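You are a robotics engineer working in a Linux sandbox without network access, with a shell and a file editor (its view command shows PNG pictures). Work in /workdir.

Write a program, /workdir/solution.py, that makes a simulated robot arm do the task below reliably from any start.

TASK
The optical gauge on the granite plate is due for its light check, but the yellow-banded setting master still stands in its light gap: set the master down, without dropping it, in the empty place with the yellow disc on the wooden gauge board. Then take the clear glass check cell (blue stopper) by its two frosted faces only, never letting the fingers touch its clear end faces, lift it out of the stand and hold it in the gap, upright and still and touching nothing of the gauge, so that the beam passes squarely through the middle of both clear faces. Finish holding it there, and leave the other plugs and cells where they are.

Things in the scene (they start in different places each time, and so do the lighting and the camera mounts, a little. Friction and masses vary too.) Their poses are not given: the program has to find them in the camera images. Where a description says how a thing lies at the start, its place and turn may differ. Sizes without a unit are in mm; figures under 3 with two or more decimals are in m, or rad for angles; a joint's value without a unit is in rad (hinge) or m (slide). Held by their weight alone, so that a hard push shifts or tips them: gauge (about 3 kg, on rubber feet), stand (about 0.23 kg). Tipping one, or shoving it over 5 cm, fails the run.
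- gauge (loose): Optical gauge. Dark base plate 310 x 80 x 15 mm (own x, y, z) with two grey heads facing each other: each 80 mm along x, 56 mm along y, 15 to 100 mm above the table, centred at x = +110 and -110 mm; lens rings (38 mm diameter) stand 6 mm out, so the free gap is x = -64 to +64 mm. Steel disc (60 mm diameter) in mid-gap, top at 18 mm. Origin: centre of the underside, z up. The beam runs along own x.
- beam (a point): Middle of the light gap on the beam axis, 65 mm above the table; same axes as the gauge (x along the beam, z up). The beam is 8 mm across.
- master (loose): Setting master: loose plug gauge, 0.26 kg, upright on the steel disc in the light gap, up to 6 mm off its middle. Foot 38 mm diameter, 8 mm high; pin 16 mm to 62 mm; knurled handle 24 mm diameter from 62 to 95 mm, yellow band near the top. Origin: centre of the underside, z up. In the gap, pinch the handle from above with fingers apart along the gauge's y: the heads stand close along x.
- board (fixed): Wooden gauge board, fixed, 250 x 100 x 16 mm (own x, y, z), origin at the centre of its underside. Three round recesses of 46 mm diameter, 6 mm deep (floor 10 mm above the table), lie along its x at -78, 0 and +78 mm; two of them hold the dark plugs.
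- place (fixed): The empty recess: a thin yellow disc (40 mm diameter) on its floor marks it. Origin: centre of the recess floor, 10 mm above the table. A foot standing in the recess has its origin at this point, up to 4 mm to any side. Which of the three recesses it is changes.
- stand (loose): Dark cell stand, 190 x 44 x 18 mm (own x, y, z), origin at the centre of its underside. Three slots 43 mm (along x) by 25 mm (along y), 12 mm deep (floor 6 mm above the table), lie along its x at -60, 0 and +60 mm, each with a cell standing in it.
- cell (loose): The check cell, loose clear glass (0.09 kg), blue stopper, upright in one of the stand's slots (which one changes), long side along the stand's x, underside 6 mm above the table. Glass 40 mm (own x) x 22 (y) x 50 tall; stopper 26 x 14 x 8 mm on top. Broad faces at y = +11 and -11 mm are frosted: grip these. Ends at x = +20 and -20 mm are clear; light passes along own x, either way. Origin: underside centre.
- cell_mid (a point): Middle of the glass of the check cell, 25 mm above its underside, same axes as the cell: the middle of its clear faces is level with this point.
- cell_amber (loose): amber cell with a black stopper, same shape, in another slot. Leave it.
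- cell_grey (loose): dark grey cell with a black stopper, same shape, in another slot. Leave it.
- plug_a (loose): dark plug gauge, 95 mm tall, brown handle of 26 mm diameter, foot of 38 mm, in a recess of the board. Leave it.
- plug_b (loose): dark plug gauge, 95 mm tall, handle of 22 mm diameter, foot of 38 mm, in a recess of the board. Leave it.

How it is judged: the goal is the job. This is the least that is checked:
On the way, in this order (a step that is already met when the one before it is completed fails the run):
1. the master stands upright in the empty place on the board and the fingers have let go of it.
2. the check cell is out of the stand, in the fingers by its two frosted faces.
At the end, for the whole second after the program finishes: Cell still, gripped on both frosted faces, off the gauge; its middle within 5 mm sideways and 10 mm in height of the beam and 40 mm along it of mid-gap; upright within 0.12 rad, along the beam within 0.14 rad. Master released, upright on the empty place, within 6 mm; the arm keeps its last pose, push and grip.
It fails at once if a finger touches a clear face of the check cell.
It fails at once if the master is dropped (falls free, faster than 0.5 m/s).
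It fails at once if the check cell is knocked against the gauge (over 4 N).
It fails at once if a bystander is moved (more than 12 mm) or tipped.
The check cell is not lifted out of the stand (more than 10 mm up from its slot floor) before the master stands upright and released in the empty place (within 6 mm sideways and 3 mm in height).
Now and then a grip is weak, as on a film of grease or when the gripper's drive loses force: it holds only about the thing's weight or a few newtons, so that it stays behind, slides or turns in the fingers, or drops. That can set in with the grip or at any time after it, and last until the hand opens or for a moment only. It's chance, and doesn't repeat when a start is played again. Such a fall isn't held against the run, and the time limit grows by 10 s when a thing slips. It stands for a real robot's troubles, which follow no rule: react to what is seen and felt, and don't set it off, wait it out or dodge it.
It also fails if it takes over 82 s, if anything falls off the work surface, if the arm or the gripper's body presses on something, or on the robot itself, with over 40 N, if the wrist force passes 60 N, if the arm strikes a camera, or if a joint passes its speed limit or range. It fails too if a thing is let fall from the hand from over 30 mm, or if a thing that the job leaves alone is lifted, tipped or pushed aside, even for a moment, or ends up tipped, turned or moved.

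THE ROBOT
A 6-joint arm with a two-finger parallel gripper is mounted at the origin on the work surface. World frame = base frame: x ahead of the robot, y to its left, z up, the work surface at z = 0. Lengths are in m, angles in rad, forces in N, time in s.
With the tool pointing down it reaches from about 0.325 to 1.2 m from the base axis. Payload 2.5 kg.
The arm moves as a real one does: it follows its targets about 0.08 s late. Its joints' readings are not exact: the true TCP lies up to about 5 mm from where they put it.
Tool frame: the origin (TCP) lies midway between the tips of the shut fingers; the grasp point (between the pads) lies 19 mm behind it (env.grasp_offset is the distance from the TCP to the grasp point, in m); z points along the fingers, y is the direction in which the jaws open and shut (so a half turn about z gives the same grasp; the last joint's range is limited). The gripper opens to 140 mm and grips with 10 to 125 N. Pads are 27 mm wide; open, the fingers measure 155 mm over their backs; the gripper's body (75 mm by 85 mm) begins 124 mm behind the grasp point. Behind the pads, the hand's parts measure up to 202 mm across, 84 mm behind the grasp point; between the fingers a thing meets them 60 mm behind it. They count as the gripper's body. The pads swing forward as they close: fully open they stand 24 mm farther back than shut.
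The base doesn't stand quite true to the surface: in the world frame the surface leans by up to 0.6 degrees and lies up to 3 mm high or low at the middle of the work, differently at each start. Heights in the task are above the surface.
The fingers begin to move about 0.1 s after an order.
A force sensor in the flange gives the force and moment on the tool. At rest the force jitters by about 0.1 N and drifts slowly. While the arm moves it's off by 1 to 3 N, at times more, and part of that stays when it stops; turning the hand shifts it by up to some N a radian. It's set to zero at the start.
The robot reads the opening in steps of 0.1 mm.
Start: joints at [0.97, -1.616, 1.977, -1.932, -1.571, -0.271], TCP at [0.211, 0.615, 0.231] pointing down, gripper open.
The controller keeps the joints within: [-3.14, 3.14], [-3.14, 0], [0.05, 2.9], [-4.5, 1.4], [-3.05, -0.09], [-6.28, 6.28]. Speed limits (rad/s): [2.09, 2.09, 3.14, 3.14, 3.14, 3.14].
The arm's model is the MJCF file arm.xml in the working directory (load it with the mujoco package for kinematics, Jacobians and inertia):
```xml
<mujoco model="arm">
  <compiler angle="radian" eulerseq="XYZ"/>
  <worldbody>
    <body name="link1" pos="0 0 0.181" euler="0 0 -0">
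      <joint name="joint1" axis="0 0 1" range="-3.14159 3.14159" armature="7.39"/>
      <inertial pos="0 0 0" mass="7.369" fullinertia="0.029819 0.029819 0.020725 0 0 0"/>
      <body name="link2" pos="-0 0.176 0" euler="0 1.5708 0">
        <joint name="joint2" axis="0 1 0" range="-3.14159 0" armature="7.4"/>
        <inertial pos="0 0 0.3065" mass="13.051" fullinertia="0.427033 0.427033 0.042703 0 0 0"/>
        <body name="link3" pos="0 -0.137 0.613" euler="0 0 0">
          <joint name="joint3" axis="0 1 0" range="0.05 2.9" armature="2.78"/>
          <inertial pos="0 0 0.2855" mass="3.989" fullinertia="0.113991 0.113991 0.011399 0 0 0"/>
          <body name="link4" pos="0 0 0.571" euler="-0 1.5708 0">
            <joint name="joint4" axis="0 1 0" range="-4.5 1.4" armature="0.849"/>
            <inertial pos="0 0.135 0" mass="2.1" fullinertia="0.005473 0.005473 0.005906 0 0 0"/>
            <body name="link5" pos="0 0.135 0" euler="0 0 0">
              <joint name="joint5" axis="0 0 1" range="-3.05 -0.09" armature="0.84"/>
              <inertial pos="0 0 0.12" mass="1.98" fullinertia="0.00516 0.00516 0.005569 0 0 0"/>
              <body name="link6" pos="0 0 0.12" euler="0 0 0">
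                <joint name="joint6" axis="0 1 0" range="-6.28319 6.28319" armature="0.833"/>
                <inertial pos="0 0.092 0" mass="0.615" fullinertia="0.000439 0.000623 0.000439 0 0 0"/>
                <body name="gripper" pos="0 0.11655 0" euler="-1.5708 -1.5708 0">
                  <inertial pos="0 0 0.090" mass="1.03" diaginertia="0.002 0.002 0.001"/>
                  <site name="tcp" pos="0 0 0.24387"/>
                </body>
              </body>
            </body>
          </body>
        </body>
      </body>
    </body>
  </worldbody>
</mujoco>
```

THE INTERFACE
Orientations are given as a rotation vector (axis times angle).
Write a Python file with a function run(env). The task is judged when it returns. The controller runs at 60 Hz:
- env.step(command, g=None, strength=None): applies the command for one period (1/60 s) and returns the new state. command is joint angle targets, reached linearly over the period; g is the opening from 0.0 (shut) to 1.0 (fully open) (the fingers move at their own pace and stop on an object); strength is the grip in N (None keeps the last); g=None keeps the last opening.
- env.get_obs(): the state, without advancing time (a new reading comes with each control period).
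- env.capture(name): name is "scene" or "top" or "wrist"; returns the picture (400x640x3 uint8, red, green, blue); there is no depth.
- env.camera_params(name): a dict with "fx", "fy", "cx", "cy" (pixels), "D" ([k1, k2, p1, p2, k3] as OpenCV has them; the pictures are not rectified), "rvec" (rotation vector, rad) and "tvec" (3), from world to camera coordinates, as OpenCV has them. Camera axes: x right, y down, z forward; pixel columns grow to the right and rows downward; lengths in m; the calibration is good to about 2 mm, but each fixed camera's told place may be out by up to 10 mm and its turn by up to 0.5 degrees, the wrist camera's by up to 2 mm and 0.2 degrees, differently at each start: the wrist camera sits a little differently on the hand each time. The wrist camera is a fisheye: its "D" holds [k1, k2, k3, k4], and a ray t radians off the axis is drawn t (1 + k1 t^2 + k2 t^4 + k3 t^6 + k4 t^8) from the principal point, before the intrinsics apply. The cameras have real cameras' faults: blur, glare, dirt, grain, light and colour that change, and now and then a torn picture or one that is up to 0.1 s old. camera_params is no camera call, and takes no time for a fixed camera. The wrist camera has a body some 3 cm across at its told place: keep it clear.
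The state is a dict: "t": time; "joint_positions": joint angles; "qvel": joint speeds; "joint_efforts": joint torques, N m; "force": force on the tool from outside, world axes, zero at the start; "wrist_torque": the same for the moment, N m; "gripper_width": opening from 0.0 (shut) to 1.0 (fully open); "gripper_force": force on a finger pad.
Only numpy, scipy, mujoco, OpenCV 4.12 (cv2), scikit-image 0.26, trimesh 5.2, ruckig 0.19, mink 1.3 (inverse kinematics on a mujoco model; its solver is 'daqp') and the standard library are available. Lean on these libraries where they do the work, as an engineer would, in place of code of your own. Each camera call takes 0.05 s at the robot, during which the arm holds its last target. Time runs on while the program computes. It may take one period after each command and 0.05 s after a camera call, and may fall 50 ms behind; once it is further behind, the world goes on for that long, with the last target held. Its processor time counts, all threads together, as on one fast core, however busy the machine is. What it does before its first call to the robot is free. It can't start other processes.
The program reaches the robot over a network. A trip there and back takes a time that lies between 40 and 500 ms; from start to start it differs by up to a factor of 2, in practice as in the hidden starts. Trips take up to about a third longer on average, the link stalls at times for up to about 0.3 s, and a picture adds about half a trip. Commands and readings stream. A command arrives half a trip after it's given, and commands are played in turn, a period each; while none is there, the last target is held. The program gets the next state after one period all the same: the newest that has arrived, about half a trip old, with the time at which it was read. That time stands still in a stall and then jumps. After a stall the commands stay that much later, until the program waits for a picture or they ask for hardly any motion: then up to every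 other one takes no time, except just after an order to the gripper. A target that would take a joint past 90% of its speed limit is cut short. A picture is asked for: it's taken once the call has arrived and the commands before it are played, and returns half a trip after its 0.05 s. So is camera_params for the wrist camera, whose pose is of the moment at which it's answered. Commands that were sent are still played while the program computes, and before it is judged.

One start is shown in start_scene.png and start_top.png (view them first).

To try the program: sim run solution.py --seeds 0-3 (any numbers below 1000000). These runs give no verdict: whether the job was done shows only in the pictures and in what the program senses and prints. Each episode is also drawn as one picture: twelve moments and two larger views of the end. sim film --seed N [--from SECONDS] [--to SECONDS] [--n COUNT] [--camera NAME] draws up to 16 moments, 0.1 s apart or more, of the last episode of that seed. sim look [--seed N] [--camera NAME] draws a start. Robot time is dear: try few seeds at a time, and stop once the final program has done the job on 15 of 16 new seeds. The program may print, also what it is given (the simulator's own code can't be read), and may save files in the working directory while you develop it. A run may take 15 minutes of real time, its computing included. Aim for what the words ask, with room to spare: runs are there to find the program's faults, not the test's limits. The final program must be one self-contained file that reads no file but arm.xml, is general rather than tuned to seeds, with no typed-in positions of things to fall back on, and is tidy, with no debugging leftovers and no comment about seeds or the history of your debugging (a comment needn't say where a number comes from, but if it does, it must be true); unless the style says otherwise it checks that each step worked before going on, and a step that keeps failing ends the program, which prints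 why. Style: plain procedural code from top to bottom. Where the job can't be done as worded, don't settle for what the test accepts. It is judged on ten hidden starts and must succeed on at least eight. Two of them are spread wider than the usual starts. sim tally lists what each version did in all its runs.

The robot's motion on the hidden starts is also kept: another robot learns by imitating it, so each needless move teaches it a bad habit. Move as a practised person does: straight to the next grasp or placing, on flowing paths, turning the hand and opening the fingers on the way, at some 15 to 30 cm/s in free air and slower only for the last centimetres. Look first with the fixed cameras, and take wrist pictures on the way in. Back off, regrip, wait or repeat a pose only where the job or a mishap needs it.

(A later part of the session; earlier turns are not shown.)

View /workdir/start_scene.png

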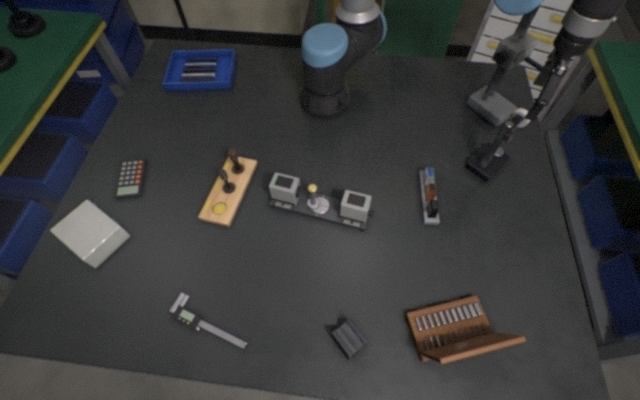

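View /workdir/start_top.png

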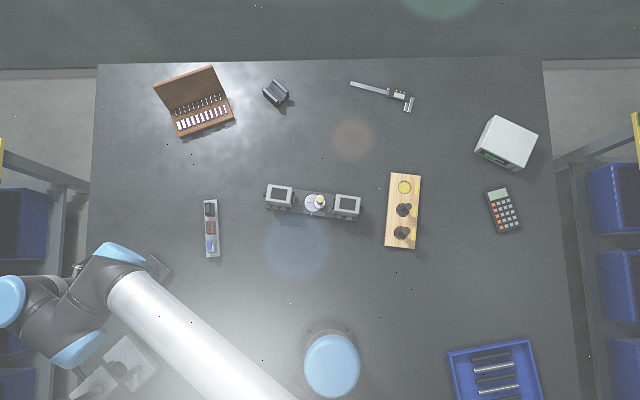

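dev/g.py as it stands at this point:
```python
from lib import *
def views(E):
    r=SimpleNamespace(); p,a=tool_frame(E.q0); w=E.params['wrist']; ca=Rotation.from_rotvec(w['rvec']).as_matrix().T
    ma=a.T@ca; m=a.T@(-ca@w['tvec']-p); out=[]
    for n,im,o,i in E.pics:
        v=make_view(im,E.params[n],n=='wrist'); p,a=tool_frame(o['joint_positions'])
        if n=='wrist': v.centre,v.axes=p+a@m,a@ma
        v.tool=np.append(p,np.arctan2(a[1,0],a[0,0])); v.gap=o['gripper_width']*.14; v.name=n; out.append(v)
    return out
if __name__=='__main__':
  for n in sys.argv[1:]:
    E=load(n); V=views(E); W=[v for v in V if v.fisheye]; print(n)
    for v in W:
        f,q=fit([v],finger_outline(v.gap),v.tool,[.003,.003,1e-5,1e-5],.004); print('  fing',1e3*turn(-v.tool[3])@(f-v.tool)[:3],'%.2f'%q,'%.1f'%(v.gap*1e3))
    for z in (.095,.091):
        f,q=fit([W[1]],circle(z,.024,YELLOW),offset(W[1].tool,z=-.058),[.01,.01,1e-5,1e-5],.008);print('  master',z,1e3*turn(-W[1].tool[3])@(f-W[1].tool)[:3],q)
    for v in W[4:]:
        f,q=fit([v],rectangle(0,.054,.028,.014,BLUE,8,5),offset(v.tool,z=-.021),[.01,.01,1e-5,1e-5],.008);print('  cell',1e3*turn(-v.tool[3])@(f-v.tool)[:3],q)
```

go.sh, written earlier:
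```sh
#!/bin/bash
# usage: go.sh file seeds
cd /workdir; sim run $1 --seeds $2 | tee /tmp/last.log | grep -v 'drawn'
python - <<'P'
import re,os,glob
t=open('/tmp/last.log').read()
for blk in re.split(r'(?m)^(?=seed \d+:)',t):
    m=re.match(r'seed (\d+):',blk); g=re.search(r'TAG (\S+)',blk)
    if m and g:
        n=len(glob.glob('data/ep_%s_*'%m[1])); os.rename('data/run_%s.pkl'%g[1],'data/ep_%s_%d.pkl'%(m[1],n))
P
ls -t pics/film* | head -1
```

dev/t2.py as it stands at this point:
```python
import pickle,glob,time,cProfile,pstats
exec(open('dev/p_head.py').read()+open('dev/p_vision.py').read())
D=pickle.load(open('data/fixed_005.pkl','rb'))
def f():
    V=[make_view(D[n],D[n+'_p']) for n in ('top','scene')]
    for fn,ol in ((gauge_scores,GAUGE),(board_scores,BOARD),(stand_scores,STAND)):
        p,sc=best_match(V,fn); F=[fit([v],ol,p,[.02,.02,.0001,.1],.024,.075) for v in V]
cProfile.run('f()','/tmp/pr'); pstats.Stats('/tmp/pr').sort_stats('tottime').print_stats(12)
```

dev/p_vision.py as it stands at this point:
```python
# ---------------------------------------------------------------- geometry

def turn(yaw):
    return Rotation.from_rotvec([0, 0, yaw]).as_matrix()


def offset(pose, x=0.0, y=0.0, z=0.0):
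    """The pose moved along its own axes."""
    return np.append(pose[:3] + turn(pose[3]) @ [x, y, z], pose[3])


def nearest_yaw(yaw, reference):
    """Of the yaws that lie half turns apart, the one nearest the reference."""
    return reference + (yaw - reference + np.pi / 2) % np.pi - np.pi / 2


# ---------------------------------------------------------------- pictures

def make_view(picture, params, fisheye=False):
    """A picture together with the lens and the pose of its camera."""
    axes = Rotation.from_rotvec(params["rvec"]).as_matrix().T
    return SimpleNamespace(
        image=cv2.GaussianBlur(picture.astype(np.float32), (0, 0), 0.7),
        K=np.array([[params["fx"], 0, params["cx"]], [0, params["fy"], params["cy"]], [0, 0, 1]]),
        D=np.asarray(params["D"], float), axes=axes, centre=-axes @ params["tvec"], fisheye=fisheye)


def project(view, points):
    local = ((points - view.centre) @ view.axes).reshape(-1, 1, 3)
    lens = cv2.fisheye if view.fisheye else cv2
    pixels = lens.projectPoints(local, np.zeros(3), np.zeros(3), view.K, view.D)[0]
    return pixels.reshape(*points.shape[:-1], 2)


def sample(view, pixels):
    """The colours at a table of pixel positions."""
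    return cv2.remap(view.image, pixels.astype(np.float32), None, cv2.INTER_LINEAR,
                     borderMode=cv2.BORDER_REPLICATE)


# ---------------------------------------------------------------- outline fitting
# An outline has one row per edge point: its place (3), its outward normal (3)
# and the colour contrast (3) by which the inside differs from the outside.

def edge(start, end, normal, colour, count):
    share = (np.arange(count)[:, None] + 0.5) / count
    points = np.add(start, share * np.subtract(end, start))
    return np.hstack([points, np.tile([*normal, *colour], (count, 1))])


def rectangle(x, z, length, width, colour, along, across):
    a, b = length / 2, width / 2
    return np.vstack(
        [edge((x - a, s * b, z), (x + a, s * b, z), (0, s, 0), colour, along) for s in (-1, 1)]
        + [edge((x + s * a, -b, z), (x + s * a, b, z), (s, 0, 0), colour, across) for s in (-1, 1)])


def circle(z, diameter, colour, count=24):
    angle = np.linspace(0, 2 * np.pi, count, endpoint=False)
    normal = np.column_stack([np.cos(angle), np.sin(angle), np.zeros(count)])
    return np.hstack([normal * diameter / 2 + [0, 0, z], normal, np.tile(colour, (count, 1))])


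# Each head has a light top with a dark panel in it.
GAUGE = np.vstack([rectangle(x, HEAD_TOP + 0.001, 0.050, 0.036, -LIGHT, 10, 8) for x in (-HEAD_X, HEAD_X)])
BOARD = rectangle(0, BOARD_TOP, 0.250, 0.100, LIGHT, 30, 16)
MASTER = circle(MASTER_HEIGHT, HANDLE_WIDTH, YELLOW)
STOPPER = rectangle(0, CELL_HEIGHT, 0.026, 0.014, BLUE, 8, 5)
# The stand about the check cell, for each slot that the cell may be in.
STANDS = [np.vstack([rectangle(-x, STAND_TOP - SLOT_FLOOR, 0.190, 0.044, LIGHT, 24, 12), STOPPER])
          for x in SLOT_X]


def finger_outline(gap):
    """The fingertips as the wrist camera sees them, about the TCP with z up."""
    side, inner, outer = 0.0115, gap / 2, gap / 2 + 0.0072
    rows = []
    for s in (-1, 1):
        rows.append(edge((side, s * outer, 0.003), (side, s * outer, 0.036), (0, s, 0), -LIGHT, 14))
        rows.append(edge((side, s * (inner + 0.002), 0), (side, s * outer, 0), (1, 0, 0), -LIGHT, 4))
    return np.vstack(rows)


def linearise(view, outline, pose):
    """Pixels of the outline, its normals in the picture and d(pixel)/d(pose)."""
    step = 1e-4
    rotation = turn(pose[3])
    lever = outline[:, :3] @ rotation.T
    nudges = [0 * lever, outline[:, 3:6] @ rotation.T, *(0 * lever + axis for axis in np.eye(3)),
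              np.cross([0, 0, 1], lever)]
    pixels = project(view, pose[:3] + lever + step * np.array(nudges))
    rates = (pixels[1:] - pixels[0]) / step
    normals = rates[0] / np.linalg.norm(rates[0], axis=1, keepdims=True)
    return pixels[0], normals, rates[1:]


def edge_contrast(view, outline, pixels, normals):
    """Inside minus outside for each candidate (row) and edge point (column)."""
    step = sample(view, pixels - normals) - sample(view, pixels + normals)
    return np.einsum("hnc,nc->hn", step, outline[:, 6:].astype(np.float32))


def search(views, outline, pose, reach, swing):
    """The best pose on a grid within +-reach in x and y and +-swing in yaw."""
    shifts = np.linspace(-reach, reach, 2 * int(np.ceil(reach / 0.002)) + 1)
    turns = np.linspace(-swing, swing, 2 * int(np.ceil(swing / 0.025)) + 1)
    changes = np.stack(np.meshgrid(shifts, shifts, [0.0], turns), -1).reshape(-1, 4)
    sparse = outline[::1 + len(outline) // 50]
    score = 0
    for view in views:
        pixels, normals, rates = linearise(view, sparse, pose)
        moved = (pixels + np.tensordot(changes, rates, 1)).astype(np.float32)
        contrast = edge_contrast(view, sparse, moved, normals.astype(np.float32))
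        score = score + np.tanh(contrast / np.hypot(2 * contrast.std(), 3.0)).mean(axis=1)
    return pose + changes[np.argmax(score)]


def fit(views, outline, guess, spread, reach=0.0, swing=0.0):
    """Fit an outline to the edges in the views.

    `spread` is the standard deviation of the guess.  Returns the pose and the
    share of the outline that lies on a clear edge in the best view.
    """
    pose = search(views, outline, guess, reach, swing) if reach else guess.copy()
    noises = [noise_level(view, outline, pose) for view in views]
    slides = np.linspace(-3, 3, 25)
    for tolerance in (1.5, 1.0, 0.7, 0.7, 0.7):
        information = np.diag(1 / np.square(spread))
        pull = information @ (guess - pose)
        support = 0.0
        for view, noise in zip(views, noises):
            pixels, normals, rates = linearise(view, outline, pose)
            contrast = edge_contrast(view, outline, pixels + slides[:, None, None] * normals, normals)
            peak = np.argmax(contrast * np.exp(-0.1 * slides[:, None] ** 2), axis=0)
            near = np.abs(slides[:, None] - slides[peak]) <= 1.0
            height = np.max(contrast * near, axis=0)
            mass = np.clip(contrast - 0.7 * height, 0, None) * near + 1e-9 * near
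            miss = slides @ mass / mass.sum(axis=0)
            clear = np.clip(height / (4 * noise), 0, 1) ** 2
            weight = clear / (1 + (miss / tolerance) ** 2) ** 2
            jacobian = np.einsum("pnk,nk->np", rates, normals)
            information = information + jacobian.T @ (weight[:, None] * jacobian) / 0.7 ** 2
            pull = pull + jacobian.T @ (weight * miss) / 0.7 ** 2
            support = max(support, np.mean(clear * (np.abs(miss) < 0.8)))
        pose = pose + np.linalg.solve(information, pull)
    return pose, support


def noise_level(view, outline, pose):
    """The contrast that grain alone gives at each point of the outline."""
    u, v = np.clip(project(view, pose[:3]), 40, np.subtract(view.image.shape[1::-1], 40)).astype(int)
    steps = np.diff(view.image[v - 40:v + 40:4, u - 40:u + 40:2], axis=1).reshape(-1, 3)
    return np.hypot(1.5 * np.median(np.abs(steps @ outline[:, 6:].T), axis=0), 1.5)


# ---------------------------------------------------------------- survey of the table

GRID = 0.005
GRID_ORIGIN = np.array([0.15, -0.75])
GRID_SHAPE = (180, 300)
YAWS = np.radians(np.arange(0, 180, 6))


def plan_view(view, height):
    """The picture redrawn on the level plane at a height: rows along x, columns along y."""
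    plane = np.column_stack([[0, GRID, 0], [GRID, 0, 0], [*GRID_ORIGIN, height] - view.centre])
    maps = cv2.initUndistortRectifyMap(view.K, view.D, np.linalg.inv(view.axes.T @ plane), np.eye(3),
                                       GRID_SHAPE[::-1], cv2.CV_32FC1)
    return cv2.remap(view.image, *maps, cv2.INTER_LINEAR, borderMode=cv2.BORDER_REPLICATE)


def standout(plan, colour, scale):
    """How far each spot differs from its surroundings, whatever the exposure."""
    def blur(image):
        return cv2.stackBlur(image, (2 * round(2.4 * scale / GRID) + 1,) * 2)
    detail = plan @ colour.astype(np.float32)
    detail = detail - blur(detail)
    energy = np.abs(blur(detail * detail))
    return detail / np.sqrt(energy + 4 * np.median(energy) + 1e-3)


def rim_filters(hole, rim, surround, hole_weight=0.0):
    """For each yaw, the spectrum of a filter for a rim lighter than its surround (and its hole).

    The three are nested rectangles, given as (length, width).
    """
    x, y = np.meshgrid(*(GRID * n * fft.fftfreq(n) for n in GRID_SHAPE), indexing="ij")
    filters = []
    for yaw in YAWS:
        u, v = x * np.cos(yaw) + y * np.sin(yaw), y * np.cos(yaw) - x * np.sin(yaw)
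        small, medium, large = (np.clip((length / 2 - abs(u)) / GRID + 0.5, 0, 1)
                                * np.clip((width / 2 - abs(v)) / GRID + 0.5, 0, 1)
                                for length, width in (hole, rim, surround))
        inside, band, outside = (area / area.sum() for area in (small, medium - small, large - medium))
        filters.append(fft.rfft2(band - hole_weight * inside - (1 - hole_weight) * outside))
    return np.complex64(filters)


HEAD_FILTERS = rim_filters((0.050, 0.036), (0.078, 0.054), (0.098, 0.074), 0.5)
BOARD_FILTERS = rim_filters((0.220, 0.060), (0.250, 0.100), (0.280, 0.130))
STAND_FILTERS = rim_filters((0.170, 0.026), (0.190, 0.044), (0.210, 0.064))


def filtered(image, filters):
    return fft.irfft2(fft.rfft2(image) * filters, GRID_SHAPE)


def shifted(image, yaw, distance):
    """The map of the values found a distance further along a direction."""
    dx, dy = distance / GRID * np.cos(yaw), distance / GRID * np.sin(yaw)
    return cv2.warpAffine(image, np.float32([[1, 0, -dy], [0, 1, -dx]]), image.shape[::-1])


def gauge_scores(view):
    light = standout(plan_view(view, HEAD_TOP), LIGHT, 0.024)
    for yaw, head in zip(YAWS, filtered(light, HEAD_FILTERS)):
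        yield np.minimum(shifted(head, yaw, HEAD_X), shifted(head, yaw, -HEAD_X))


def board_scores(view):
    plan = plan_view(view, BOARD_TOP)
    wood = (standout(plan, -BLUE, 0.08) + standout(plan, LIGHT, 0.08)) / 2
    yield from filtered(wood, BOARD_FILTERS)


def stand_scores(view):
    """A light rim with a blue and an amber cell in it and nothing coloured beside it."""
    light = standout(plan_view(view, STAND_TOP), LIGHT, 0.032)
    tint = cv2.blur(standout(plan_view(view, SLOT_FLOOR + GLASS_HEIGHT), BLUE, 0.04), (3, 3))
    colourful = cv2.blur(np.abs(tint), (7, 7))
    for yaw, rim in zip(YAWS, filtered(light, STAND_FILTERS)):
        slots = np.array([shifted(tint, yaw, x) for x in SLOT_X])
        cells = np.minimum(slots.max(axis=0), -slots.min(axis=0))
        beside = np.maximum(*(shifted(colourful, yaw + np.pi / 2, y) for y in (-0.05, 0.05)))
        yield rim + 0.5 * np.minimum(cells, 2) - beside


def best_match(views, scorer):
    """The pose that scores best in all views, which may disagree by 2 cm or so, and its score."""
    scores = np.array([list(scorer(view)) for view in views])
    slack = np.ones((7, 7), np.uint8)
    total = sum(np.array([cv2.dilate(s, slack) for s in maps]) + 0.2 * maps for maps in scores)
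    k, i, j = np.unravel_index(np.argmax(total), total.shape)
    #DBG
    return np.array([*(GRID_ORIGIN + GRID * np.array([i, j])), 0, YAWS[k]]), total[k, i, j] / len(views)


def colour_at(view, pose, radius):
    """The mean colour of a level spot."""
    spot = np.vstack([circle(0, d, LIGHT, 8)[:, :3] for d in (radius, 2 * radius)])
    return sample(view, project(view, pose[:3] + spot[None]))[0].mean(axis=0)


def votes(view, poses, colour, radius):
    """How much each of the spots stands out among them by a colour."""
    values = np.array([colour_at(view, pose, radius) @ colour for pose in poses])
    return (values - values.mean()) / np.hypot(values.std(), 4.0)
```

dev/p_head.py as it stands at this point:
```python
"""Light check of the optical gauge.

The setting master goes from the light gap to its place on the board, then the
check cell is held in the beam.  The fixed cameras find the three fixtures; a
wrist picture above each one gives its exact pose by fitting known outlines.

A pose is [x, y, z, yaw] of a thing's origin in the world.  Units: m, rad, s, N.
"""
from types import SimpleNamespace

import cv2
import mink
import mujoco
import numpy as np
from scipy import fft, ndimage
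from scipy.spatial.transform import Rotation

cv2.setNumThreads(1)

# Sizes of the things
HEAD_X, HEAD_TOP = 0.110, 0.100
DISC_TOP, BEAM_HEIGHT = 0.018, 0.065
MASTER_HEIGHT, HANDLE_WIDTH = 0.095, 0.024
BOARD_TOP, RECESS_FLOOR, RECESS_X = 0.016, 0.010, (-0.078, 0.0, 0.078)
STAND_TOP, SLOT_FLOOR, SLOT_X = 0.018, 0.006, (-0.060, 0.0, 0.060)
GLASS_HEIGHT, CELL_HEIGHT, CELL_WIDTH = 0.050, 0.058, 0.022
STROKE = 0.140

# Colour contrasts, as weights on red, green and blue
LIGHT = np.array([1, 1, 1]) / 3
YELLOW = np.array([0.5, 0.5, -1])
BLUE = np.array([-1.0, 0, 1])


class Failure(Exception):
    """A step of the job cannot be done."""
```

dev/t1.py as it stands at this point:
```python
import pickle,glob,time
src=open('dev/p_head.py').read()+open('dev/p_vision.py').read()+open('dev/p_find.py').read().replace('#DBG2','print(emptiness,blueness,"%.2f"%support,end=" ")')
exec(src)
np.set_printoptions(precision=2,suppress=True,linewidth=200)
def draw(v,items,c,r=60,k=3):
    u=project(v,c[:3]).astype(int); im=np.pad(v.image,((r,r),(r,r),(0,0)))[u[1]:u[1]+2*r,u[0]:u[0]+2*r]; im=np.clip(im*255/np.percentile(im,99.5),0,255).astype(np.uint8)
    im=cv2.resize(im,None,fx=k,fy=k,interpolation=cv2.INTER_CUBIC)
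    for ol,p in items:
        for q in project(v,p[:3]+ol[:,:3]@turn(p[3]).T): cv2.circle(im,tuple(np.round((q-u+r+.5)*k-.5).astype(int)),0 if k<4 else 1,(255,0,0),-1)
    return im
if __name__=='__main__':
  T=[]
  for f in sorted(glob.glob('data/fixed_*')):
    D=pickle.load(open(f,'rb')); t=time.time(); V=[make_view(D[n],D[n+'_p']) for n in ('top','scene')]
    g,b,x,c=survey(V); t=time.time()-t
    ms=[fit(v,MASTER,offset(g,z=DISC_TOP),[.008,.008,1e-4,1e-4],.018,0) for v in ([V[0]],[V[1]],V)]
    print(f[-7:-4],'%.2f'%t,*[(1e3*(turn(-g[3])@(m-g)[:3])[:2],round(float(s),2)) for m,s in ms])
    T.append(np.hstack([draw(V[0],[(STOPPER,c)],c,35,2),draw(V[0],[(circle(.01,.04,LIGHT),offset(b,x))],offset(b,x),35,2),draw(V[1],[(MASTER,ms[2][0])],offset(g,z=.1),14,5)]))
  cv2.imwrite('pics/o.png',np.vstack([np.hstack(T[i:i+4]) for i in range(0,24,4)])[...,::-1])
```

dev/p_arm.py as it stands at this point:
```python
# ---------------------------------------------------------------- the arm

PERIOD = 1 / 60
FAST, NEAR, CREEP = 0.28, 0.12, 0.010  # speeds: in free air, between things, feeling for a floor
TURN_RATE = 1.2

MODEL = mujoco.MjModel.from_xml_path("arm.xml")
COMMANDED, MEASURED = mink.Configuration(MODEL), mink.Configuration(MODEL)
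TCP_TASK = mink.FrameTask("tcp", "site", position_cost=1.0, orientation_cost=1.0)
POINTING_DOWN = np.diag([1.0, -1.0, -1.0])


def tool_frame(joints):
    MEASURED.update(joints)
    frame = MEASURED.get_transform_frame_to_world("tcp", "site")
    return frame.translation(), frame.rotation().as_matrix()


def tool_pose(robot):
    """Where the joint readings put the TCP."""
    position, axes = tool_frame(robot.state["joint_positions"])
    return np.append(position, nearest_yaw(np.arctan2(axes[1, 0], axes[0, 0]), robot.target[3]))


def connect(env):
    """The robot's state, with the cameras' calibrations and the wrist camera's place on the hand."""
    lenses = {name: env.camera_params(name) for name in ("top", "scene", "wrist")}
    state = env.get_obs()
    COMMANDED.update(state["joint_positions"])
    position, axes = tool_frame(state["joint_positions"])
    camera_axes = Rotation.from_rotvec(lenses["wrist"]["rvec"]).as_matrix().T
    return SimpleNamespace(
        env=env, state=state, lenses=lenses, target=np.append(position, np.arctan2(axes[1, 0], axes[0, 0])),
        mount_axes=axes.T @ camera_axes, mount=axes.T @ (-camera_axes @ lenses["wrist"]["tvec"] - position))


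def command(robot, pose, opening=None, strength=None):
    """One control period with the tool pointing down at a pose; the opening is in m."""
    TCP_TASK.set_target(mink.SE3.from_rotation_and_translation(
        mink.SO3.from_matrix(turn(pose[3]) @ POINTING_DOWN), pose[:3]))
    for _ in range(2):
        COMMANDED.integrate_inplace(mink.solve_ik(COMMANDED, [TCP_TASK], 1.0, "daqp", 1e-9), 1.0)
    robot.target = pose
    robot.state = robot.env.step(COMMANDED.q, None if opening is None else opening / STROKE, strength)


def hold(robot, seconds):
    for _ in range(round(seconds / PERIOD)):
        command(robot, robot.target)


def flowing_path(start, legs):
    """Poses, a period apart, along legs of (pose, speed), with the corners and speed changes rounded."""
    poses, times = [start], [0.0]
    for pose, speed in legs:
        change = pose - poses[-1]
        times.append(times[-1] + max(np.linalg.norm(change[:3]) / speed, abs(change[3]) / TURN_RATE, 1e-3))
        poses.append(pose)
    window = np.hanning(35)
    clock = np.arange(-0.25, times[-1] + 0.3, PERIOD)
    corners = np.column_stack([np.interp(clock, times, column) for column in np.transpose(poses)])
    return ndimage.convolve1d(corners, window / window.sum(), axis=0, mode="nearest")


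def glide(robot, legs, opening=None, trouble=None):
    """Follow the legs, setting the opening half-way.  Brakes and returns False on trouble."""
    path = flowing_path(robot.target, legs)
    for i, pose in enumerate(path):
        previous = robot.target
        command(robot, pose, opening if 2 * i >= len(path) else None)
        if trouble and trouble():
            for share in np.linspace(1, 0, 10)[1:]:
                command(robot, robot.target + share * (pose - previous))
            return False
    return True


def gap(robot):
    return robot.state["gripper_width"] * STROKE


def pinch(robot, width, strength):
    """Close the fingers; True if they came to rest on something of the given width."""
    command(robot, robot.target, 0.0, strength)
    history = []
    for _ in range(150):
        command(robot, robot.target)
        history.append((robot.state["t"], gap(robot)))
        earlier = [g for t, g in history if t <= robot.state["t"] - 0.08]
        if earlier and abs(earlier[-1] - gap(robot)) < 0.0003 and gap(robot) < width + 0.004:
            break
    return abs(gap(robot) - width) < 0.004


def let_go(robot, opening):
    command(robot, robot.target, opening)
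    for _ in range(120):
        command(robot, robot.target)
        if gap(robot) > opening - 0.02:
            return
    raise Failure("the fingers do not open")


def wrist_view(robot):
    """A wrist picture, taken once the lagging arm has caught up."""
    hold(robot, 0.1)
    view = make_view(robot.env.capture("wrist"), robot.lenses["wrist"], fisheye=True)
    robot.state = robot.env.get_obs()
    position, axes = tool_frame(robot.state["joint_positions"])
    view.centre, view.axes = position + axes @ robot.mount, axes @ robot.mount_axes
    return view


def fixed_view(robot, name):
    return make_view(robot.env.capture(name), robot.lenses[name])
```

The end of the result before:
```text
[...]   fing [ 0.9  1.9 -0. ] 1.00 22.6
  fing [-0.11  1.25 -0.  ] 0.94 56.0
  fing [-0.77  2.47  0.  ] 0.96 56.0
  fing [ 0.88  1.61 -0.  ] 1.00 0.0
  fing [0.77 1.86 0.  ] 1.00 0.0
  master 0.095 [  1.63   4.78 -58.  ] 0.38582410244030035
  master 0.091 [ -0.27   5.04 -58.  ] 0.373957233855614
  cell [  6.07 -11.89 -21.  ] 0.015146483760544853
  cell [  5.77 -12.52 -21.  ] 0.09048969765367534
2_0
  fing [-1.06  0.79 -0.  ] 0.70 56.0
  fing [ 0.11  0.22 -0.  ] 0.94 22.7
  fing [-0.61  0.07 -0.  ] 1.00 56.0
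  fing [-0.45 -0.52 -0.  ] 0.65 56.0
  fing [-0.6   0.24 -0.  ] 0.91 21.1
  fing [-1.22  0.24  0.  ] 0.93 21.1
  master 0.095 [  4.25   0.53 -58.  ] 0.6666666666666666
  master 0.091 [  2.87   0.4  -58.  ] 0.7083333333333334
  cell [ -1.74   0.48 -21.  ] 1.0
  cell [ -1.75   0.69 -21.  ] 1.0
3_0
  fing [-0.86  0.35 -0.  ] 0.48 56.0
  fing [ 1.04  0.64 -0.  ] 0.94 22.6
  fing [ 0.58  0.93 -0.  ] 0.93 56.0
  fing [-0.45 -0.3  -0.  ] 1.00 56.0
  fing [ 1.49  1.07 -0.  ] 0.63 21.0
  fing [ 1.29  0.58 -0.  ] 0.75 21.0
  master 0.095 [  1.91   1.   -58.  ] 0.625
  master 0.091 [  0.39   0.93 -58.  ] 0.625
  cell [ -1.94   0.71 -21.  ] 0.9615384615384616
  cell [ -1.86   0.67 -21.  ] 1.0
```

```bash
cd /workdir; cat > dev/h.py <<'E'
from g import *
rows=[]
for n in sys.argv[1:]:
    E=load(n); V=views(E); W=[v for v in V if v.fisheye]; raw=[p[1] for p in E.pics if p[0]=='wrist']; r=[]
    m=[x for x in E.notes if x[0]=='master'][0][1]
    for v,im,c in zip(W,raw,(m,offset(W[1].tool,z=-.058),offset(W[2].tool,z=-.058))):
        Y,X=np.meshgrid(np.arange(.025,-.025,-.00016),np.arange(.025,-.025,-.00016))
        P=c[:3]+np.stack([X,Y,X*0+.095],-1)@turn(c[3]).T
        a=cv2.remap(im,project(v,P).astype(np.float32),None,cv2.INTER_CUBIC).astype(float)
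        y=a@YELLOW; y=np.clip(y*200/y.max()+50,0,255)
        a=np.clip(a*255/a.max(),0,255); r+=[a,np.dstack([y]*3)]
    for a in r: a[156,::4]=a[::4,156]=(255,0,0); a[156-75,::4]=a[156+75,::4]=(255,0,0)
    rows.append(np.hstack(r))
cv2.imwrite('pics/o.png',np.vstack(rows)[...,::-1].astype(np.uint8))
E
python dev/h.py 1_0 2_0 3_0
```

View /workdir/pics/o.png

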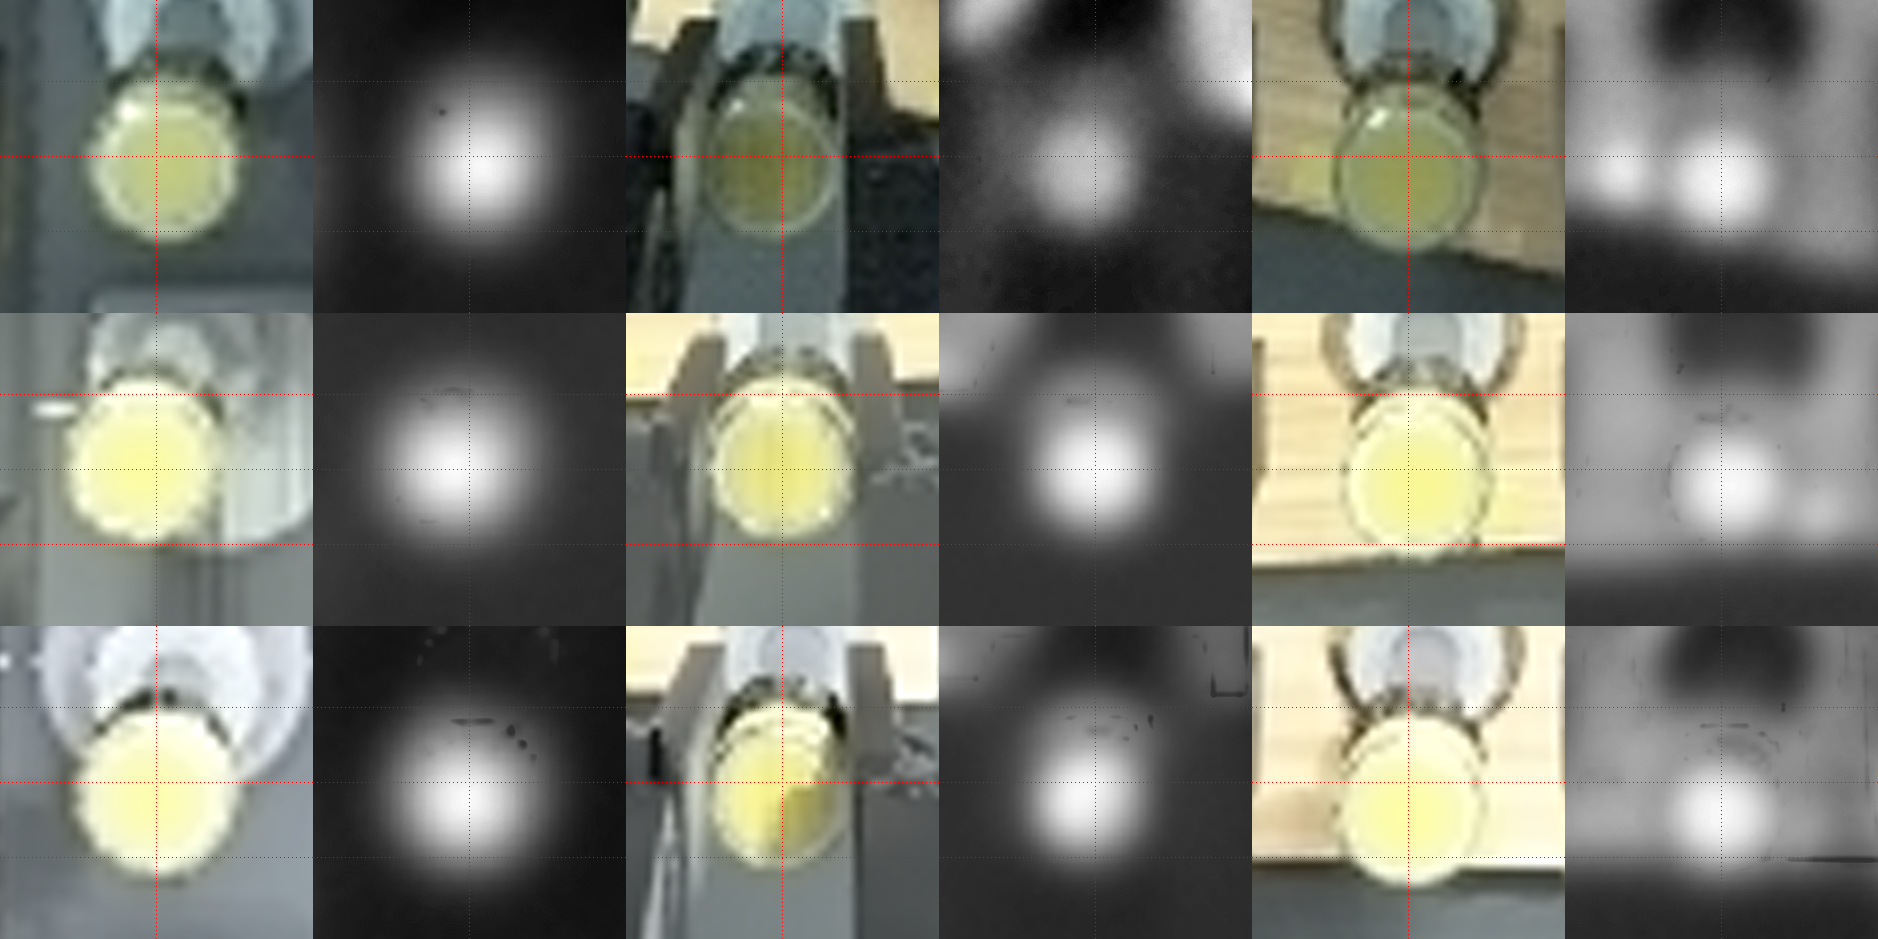

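```bash
cd /workdir; python - <<'E'
s=open('dev/p_vision.py').read()
s=s.replace("MASTER = circle(MASTER_HEIGHT, HANDLE_WIDTH, YELLOW)\n","").replace("STOPPER = rectangle(0, CELL_HEIGHT, 0.026, 0.014, BLUE, 8, 5)","STOPPER = rectangle(0, STOPPER_MIDDLE, 0.027, 0.014, BLUE, 8, 5)")
s=s.replace('''# ---------------------------------------------------------------- survey''','''def find_spot(view, colour, centre, reach):
    """The middle of the strongest thumb-sized spot of a colour, level with the centre and
    within reach of it, and its contrast as a multiple of the grain."""
    step = max(0.0005, reach / 40)
    ticks = np.arange(-reach - 0.02, reach + 0.02, step)
    x, y = np.meshgrid(ticks, ticks)
    points = centre + np.dstack([x, y, 0 * x])
    patch = sample(view, project(view, points)) @ colour
    response = cv2.GaussianBlur(patch, (0, 0), 0.005 / step) - cv2.GaussianBlur(patch, (0, 0), 0.010 / step)
    peaks = (response == ndimage.maximum_filter(response, 3)) & (np.hypot(x, y) < reach)
    best = np.unravel_index(np.argmax(response * peaks), response.shape)
    return points[best], (response * peaks)[best] / noise_level(view, centre, colour)


# ---------------------------------------------------------------- survey''')
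s=s.replace("noise_level(view, outline, pose) for","noise_level(view, pose[:3], outline[:, 6:].T) for").replace("def noise_level(view, outline, pose)","def noise_level(view, point, colours)").replace("project(view, pose[:3]), 40","project(view, point), 40").replace("steps @ outline[:, 6:].T","steps @ colours").replace("gives at each point of the outline.","gives around a point, for each of the colours.")
s=s.replace('''def nearest_yaw''','''def at_height(pose, z):
    return np.array([pose[0], pose[1], z, pose[3]])


def nearest_yaw''')
open('dev/p_vision.py','w').write(s)
h=open('dev/p_head.py').read().replace("STROKE = 0.140","STOPPER_MIDDLE, YELLOW_MIDDLE = 0.054, 0.093  # heights of the coloured marks on cell and master\nSTROKE = 0.140")
open('dev/p_head.py','w').write(h)
E
cat > dev/h.py <<'E'
from g import *
for n in sys.argv[1:]:
    E=load(n); V=views(E); W=[v for v in V if v.fisheye]
    g,b,x,c=survey(V[:2]); g[3]=nearest_yaw(g[3],1.5); g2,q=fit([W[0]],GAUGE,g,[.02,.02,.005,.05],.026,.025)
    for v in V[:2]: v.centre=v.centre+(g2-g)[:3]
    s=n; t=time.time()
    for v in (W[0],V[0],V[1]):
        p,q=find_spot(v,YELLOW,offset(g2,z=DISC_TOP+YELLOW_MIDDLE)[:3],.024); s+=' %s %.1f'%(1e3*(turn(-g2[3])@(p-g2[:3]))[:2],q)
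    for v in W[1:3]:
        p,q=find_spot(v,YELLOW,offset(v.tool,z=YELLOW_MIDDLE-.058)[:3],.015); s+=' | %s %.1f'%(1e3*(turn(-v.tool[3])@(p-v.tool[:3]))[:2],q)
    print(s,time.time()-t)
for f in sorted(glob.glob('data/fixed_*')):
    D=pickle.load(open(f,'rb')); V=[make_view(D[n],D[n+'_p']) for n in ('top','scene')]
    g2,b,x,c=survey(V); s=f[-7:-4]
    for v in V:
        p,q=find_spot(v,YELLOW,offset(g2,z=DISC_TOP+YELLOW_MIDDLE)[:3],.024); s+=' %s %.1f'%(1e3*(turn(-g2[3])@(p-g2[:3]))[:2],q)
    print(s)
E
OMP_NUM_THREADS=1 python dev/h.py 1_0 2_0 3_0
```

```text
1_0 [-11.1    5.69] 15.7 [-10.68   4.95] 22.9 [-10.06   7.27] 7.2 | [-2.99  2.36] 5.0 | [-5.09  0.34] 6.8 0.03157496452331543
2_0 [12.5   8.39] 18.3 [13.23  7.96] 7.9 [12.78  9.7 ] 11.5 | [-0.61  0.36] 18.6 | [-3.62 -1.97] 11.6 0.028491497039794922
3_0 [-3.81 -0.23] 17.3 [-2.64 -0.88] 16.9 [-3.19  0.34] 12.4 | [-2.43  1.61] 17.8 | [-6.02 -0.23] 10.6 0.029956340789794922
000 [8.83 5.37] 17.6 [8.31 7.1 ] 7.7
001 [-10.64   5.03] 23.2 [-10.     7.34] 7.4
002 [13.3   7.84] 7.3 [12.87  9.58] 11.1
003 [-3.25 -0.84] 17.0 [-3.19  0.36] 12.3
004 [-8.06 -5.59] 21.7 [-8.81 -2.69] 8.9
005 [8.03 1.86] 15.5 [9.58 3.88] 9.5
006 [ 4.62 -0.09] 5.1 [2.62 2.79] 9.2
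007 [-1.81  2.34] 16.9 [-2.59  3.42] 7.3
008 [16.93  7.66] 25.1 [17.83  9.33] 12.0
009 [0.53 4.37] 1.1 [1.81 4.77] 15.1
010 [-0.06 -3.49] 16.0 [-0.31 -2.32] 9.1
011 [-2.06  2.12] 5.7 [-3.21  1.79] 3.3
012 [-13.77  -5.61] 12.3 [-13.53  -3.73] 11.5
013 [-3.63  2.7 ] 6.5 [-3.3   4.57] 14.4
014 [1.28 1.15] 12.6 [0.7  1.28] 11.8
015 [ 0.72 -3.33] 18.4 [-0.18 -2.33] 7.6
016 [ 2.02 -4.43] 4.5 [ 0.06 -2.81] 7.7
017 [0.98 0.28] 22.6 [1.39 2.72] 10.4
018 [ 4.42 -1.13] 4.2 [1.2  1.76] 5.7
019 [-4.7  -4.14] 26.4 [-5.89 -1.97] 13.4
020 [-1.46 -3.98] 17.3 [-2.65 -3.36] 4.0
021 [0.77 3.49] 20.9 [0.47 4.66] 5.3
022 [0.03 2.61] 15.2 [0.19 4.4 ] 14.6
023 [1.53 3.04] 26.6 [0.08 3.93] 8.6
```

```bash
cd /workdir; sed -i 's/0.054, 0.093/0.054, 0.091/' dev/p_head.py; cat > dev/p_job1.py <<'E'
MASTER = SimpleNamespace(name="master", width=HANDLE_WIDTH, grip=0.058, mark=YELLOW_MIDDLE, height=MASTER_HEIGHT, colour=YELLOW)
CELL = SimpleNamespace(name="check cell", width=CELL_WIDTH, grip=0.021, mark=STOPPER_MIDDLE, height=CELL_HEIGHT, colour=BLUE)
OPENING=0.056; GRIP=30; GENTLE=10
def P(*a): print(*a)
def look(robot):
    view=wrist_view(robot); tool=tool_pose(robot)
    seen,support=fit([view],finger_outline(gap(robot)),tool,[.002,.002,1e-5,1e-5],.004)
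    if support>0.45: robot.jaws.append((turn(-tool[3])@(seen-tool)[:3])[1])
    return view
def grip_pose(robot,thing,pose): return offset(pose,y=-np.median(robot.jaws or [0]),z=thing.grip)
def route(start,goal,height):
    run=goal-start; d=np.linalg.norm(run[:2]); legs=[]
    if start[2]<height-0.03: legs+=[(offset(start,z=0.012),NEAR),(at_height(start,height-0.03),0.22)]
    if d>0.08:
        legs.append((at_height(start+0.035/d*run,height),FAST))
        if goal[2]<height: legs.append((at_height(goal-0.04/d*run,height),FAST))
    return legs+[(goal,FAST)]
def firm(robot,thing): return abs(gap(robot)-thing.width)<0.004 and robot.state['gripper_force']>0.4*GRIP
def holding(robot,thing): return abs(gap(robot)-thing.width)<0.004
def take(robot,thing,pose):
    grip=grip_pose(robot,thing,pose)
    glide(robot,[(offset(grip,z=thing.height-thing.grip+0.008),0.16),(offset(grip,z=0.012),0.16),(grip,0.08)])
    for _ in range(3):
        if pinch(robot,thing.width,GRIP): return grip
        P('bad pinch',gap(robot)); let_go(robot,OPENING)
    raise Failure('pinch')
def carry(robot,thing,goal,height):
    start=robot.target; robot.last_held=start; lo=[99,0]
    def trouble():
        if holding(robot,thing): robot.last_held=tool_pose(robot)
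        if not firm(robot,thing) and lo[0]==99: lo[0]=0; P('WEAK at',robot.state['t'],tool_pose(robot)-start,gap(robot),robot.state['gripper_force'])
        return not holding(robot,thing)
    return glide(robot,route(start,goal,height),trouble=trouble)
def set_down(robot,thing,pose,slide):
    grip=grip_pose(robot,thing,pose); f0=robot.state['force'][2]
    path=[(offset(grip,z=0.07),0.2),(offset(grip,z=slide+0.02),0.2),(offset(grip,z=slide+0.004),0.08),(offset(grip,z=-0.006),CREEP)]
    for p in flowing_path(robot.target,path):
        command(robot,p,strength=GENTLE if p[2]<grip[2]+slide+0.005 else None)
        if robot.state['force'][2]>f0+4 or not holding(robot,thing): break
    touch=tool_pose(robot); P('touch',1e3*(touch-grip)[2],robot.state['force'],gap(robot))
    robot.target=at_height(robot.target,max(touch[2],robot.target[2])) if touch[2]-robot.target[2]<0.004 else robot.target
    let_go(robot,OPENING)
def in_hand(robot,view,thing):
    tool=tool_pose(robot); mark=offset(tool,z=thing.mark-thing.grip)
    p,q=find_spot(view,thing.colour,mark[:3],0.016); d=turn(-tool[3])@(p-mark[:3]); P('in hand',1e3*d,q); return d,q
def refind(robot,thing,pose):
    P('LOST',thing.name,robot.state['t'],robot.last_held-pose)
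    near=np.linalg.norm((robot.last_held-pose)[:2])<0.02
    guess=pose if near else np.array([*robot.last_held[:2],robot.table,robot.last_held[3]])
    glide(robot,[(at_height(guess,max(0.15,guess[2]+thing.height+0.04)),FAST)],OPENING)
    view=look(robot); fixed_view(robot,'scene'); fixed_view(robot,'top')
    if not near: raise Failure('dropped')
    p,q=find_spot(view,thing.colour,offset(guess,z=thing.mark)[:3],0.03); P('refound',1e3*(p-guess[:3]),q)
    return np.append(p-[0,0,thing.mark],guess[3])
def run(env):
    np.set_printoptions(precision=2,suppress=True,linewidth=200)
    robot=connect(env); note=env.note; robot.jaws=[]
    V=[fixed_view(robot,n) for n in ('top','scene')]
    gauge,board,rx,cell=survey(V)
    gauge[3]=nearest_yaw(gauge[3],robot.target[3])
    hover=offset(gauge,z=0.15); s=robot.target
    glide(robot,[(at_height(s+0.25*(hover-s),s[2]+0.03),FAST),(at_height(s+0.85*(hover-s),0.2),FAST),(hover,FAST)],OPENING)
    w=look(robot); note('gauge',gauge)
    g,q=fit([w],GAUGE,gauge,[.02,.02,.005,.05],.026,.025); P('gauge',1e3*(g-gauge),q)
    sh=(g-gauge)*[1,1,1,0]; board=board+sh; cell=cell+sh; gauge=g; robot.table=g[2]
    for v in V: v.centre=v.centre+sh[:3]
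    sp=[find_spot(v,YELLOW,offset(g,z=DISC_TOP+YELLOW_MIDDLE)[:3],.03) for v in [w]+V]
    P('master',*[(1e3*(turn(-g[3])@(p-g[:3]))[:2],round(float(q),1)) for p,q in sp])
    m=np.append(np.average([p for p,q in sp],axis=0,weights=[k*np.clip(q/8,0,1)**4 for (p,q),k in zip(sp,(4,1,1))])-[0,0,YELLOW_MIDDLE],g[3]); note('master',m)
    for _ in range(3):
        take(robot,MASTER,m)
        place=offset(board,rx,0,RECESS_FLOOR); place[3]=g[3]
        if carry(robot,MASTER,at_height(place,g[2]+0.188),g[2]+0.198): break
        m=refind(robot,MASTER,m)
    w=look(robot); note('board',board)
    b,q=fit([w],BOARD,board,[.02,.02,.004,.05],.02,.025); P('board',1e3*(b-board),q,gap(robot),robot.state['gripper_force'])
    d,q=in_hand(robot,w,MASTER)
    place=offset(b,rx,0,RECESS_FLOOR); place[3]=g[3]
    set_down(robot,MASTER,place,max(0,(d[0]-0.001)*3) if q>3 else 0)
    w=look(robot); note('released',place)
    p,q=find_spot(w,YELLOW,offset(place,z=YELLOW_MIDDLE)[:3],0.02); P('placed',1e3*turn(-place[3])@(p-place[:3]),q)
    cell[3]=nearest_yaw(cell[3],g[3])
    glide(robot,route(robot.target,offset(cell,z=0.10),g[2]+0.15))
    w=look(robot); note('cell',cell)
    c,q=find_cell_in_stand([w],cell,[.02,.02,.004,.05],.016,.025); P('cell',1e3*(c-cell),q)
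    for _ in range(3):
        take(robot,CELL,c)
        if carry(robot,CELL,offset(g,z=0.155),g[2]+0.155): break
        c=refind(robot,CELL,c)
    w=look(robot); note('held',g); in_hand(robot,w,CELL); P(gap(robot),robot.state['gripper_force'])
    e=grip_pose(robot,CELL,offset(g,z=BEAM_HEIGHT-0.025))
    glide(robot,[(offset(e,z=0.02),0.18),(e,0.08)])
    w=look(robot); note('final',g); in_hand(robot,w,CELL); P(gap(robot),robot.state['gripper_force'],'jaws',1e3*np.array(robot.jaws)); fixed_view(robot,'scene')
E
sed -i 's/0.28, 0.12, 0.010/0.28, 0.12, 0.007/' dev/p_arm.py
cat dev/p_{head,vision,find,arm,job1}.py dev/rec.py > dev/v1.py; dev/go.sh dev/v1.py 0; dev/go.sh dev/v1.py 4-11
```

```text
seed 0: ran (21.98 s, 0.33 s of it while the program computed)
  peaks (forces smoothed over 0.04 s; joint_speed as a share of its limit): {'wrist_N': 18.78, 'joint_speed': 0.53}
  printed:
    gauge [-0.53 -2.03 -0.81 -4.68] 0.9305555555555556
    master (array([5.23, 6.83]), 0.7) (array([8.76, 5.56]), 17.6) (array([7.88, 8.43]), 8.6)
    board [0.28 3.77 2.17 3.14] 0.9456521739130435 0.022542 31.14775268593803
    in hand [-4.96  4.23  0.  ] 6.7073007644291165
    touch -3.986077857672438 [-0.88 -0.09  3.03] 0.022542
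    placed [ 13.77 -12.52  91.  ] 4.159802198467939
    cell [-0.92 -4.16  6.51 -4.31] 0.5003171570992954
    in hand [-3.93  0.89  0.  ] 18.82470437985443
    0.021012 23.635389804840088
    in hand [-3.79  0.41  0.  ] 18.312185565640853
    0.021012 23.635737597942352 jaws [-0.58 -0.86 -0.53  0.03 -0.24  0.07]
    TAG 22462836_222793
1 run
pics/film_33_0.png
seed 4: ran (22.17 s, 0.28 s of it while the program computed)
  peaks (forces smoothed over 0.04 s; joint_speed as a share of its limit): {'wrist_N': 14.95, 'joint_speed': 0.51}
  printed:
    gauge [ 4.89  0.98 -3.12 -2.62] 0.8421551411798417
    master (array([-8.56, -4.82]), 12.1) (array([-7.45, -6.08]), 22.5) (array([-10.04,  -2.11]), 8.5)
    board [ 0.6   1.45  2.   -0.3 ] 0.8783550956351437 0.022644 29.26153736858396
    in hand [-1.22  0.71  0.  ] 10.025106871503365
    touch -1.0202728946816926 [-0.31 -0.14  2.12] 0.022644
    placed [-2.29 -1.12 91.  ] 8.138551536463261
    cell [ 1.71 -1.43  5.61 -6.03] 0.9183673469387755
    in hand [-4.86  0.8   0.  ] 17.025049210489385
    0.020706 30.04296362400055
    in hand [-5.34  0.67  0.  ] 15.483531506645193
    0.020706 30.042318105697632 jaws [0.55 0.48 0.32 0.64 0.39 0.39]
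    TAG 33895729_222823
seed 5: ran (21.29 s, 0.34 s of it while the program computed)
  peaks (forces smoothed over 0.04 s; joint_speed as a share of its limit): {'wrist_N': 6.59, 'joint_speed': 0.52}
  printed:
    gauge [-2.41  4.24 -4.37 -6.53] 0.9770541738787517
    master (array([6.76, 2.19]), 17.6) (array([8.35, 1.65]), 15.5) (array([9.43, 4.83]), 9.4)
    board [-0.08  1.41  0.33 -3.02] 0.8963871846175057 0.022542 30.75761318206787
    in hand [-0.5  -0.07  0.  ] 19.619245890884176
    touch 48.09670052398597 [ 0.23 -0.46  1.8 ] 0.022542
    placed [ -6.51 -15.03  91.  ] 7.95830830144276
    cell [ -1.25  -3.32   3.42 -11.22] 1.0
    in hand [5.02 0.19 0.  ] 26.210021848242434
    0.021012 27.904086112976074
    in hand [5.02 0.19 0.  ] 25.6453663211261
    0.021012 27.90408879518509 jaws [-0.7  -0.08 -0.86  0.03 -0.24 -0.1 ]
    TAG 29055665_222818
seed 6: ran (22.81 s, 0.27 s of it while the program computed)
  peaks (forces smoothed over 0.04 s; joint_speed as a share of its limit): {'wrist_N': 22.11, 'joint_speed': 0.52}
  printed:
    gauge [ -5.07   0.86  -0.59 -12.03] 1.0
    master (array([2.39, 1.45]), 11.2) (array([ 4.07, -0.67]), 5.0) (array([2.21, 3.69]), 9.2)
    board [ -2.88   3.14  -0.68 -10.96] 0.8520745286948247 0.022542 30.671237111091614
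    in hand [0.5  0.04 0.  ] 5.752398061743512
    touch 0.7745822605066677 [-2.47  1.76 10.48] 0.022542
    placed [ -4.07 -17.89  91.  ] 5.6584196952577
    cell [  1.93  -1.64   2.07 -14.16] 0.9405785079287625
    in hand [3.49 0.28 0.  ] 5.680568237330053
    0.020808 29.70827490091324
    in hand [5.48 0.44 0.  ] 6.140859957359007
    0.020808 29.706403613090515 jaws [-0.12 -1.09 -0.57  0.17 -0.28 -0.09]
    TAG 06448582_222823
seed 7: ran (23.6 s, 0.3 s of it while the program computed)
  peaks (forces smoothed over 0.04 s; joint_speed as a share of its limit): {'wrist_N': 17.4, 'joint_speed': 0.5}
  printed:
    gauge [-1.43 -1.6  -2.06 -6.11] 0.930771250281321
    master (array([-4.04,  2.86]), 13.5) (array([-2.31,  1.63]), 16.9) (array([-2.81,  4.59]), 7.3)
    board [-0.95  0.94 -0.33 -7.59] 0.8657068535678656 0.022542 31.331790103577077
    in hand [0.65 2.14 0.  ] 15.08842373430977
    touch -3.1390768773160715 [0.04 0.08 1.74] 0.022542
    placed [-0.82 -1.15 91.  ] 7.090490331557952
    cell [ 1.43 -1.47  5.26 -4.78] 0.9387755102040817
    in hand [8.46 0.94 0.  ] 13.471382576498357
    0.020808 29.2437145113945
    in hand [7.48 0.77 0.  ] 14.193753227627472
    0.020808 29.241501688957214 jaws [1.27 1.27 1.24 1.61 1.22]
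    TAG 26968166_222820
seed 8: ran (23.25 s, 0.25 s of it while the program computed)
  peaks (forces smoothed over 0.04 s; joint_speed as a share of its limit): {'wrist_N': 33.69, 'joint_speed': 0.29}
  printed:
    gauge [-10.73   4.05  -3.21  -2.47] 1.0
    master (array([16.74,  7.57]), 11.4) (array([16.62,  6.83]), 24.7) (array([17.98, 10.41]), 12.1)
    board [ 1.54  2.76  1.83 -4.65] 0.9020440551079617 0.022644 29.41213897196576
    in hand [-3.45  0.58  0.  ] 9.426964718987506
    touch -1.607417956236229 [ 0.32  2.25 10.37] 0.022644
    placed [-0.49  0.08 91.  ] 9.204624155477774
    cell [-0.32 -0.76  1.69 -5.81] 1.0
    in hand [-8.46  0.92  0.  ] 16.854510505588422
    0.020808 30.499709844589233
    in hand [-8.96  1.    0.  ] 13.20385913892517
    0.020808 30.495704412460327 jaws [1.32 0.49 1.44 0.47 1.02 1.02]
    TAG 03488888_222844
seed 9: ran (22.07 s, 0.23 s of it while the program computed)
  peaks (forces smoothed over 0.04 s; joint_speed as a share of its limit): {'wrist_N': 13.86, 'joint_speed': 0.51}
  printed:
    gauge [-6.55 -3.87 -4.3  -5.29] 1.0
    master (array([0.69, 2.67]), 17.3) (array([-0.41,  0.57]), 1.0) (array([1.91, 5.51]), 15.3)
    board [  0.09   0.5    1.22 -10.48] 0.8066961974334947 0.022542 29.87317079678178
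    in hand [-1.48  0.24  0.  ] 15.448527003475027
    touch 1.1824559988285883 [-0.02  0.94  1.1 ] 0.022542
    placed [-3.62 -0.43 91.  ] 6.689755244799218
    cell [ 0.04 -1.63  0.13 -2.56] 1.0
    in hand [2.63 0.59 0.  ] 19.40476123983643
    0.02091 29.330652058124542
    in hand [2.05 0.17 0.  ] 18.585738779350656
    0.02091 29.331799149513245 jaws [-0.3  -0.37 -0.55 -0.19 -0.52 -0.4 ]
    TAG 40406145_222846
seed 10: ran (23.3 s, 0.31 s of it while the program computed)
  peaks (forces smoothed over 0.04 s; joint_speed as a share of its limit): {'wrist_N': 15.77, 'joint_speed': 0.49}
  printed:
    gauge [-6.19 -4.6  -4.22 -1.9 ] 0.890594648609706
    master (array([-0.84, -1.98]), 15.9) (array([-0.36, -4.18]), 17.3) (array([-1.01, -1.25]), 8.9)
    board [0.19 0.26 1.8  3.06] 0.8633347224917343 0.022542 31.012228260515258
    in hand [-0.43  1.95  0.  ] 9.80514558769418
    touch -2.8861631798678538 [-0.94 -0.23  2.37] 0.022542
    placed [-0.55 -2.17 91.  ] 9.085493630514515
    cell [ 0.87 -0.26  4.09  2.56] 0.786422000038167
    in hand [7.22 2.1  0.  ] 11.390591940887237
    0.02091 29.384662806987762
    in hand [7.22 2.1  0.  ] 11.360202870946457
    0.02091 29.381910860538483 jaws [1.34 2.   1.83 1.96 1.6  1.78]
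    TAG 05498193_222850
seed 11: ran (22.9 s, 0.27 s of it while the program computed)
  peaks (forces smoothed over 0.04 s; joint_speed as a share of its limit): {'wrist_N': 16.94, 'joint_speed': 0.57}
  printed:
    gauge [ 7.48  0.23 -6.6  -7.38] 0.9583333333333334
    master (array([-3.63,  2.58]), 7.8) (array([-2.27,  0.63]), 1.3) (array([-4.56,  3.09]), 3.4)
    board [  0.12   2.08   2.5  -12.34] 0.8663864839894933 0.022644 30.082545923651196
    in hand [-0.76  0.82  0.  ] 8.942028581865436
    touch -1.8228035172035417 [-0.61 -0.15  2.15] 0.022644
    placed [-0.62  0.34 91.  ] 9.211141931655131
    cell [  0.45   0.36   2.33 -12.34] 0.929425246223671
    in hand [-6.66 -0.4   0.  ] 15.761923557351421
    0.020808 30.50731122493744
    in hand [-5.08 -0.46  0.  ] 14.598932024608136
    0.020808 30.50647795200348 jaws [-0.23 -0.08 -0.22 -0.17 -0.22 -0.29]
    TAG 42619348_222848
8 run
pics/film_41_11.png
```

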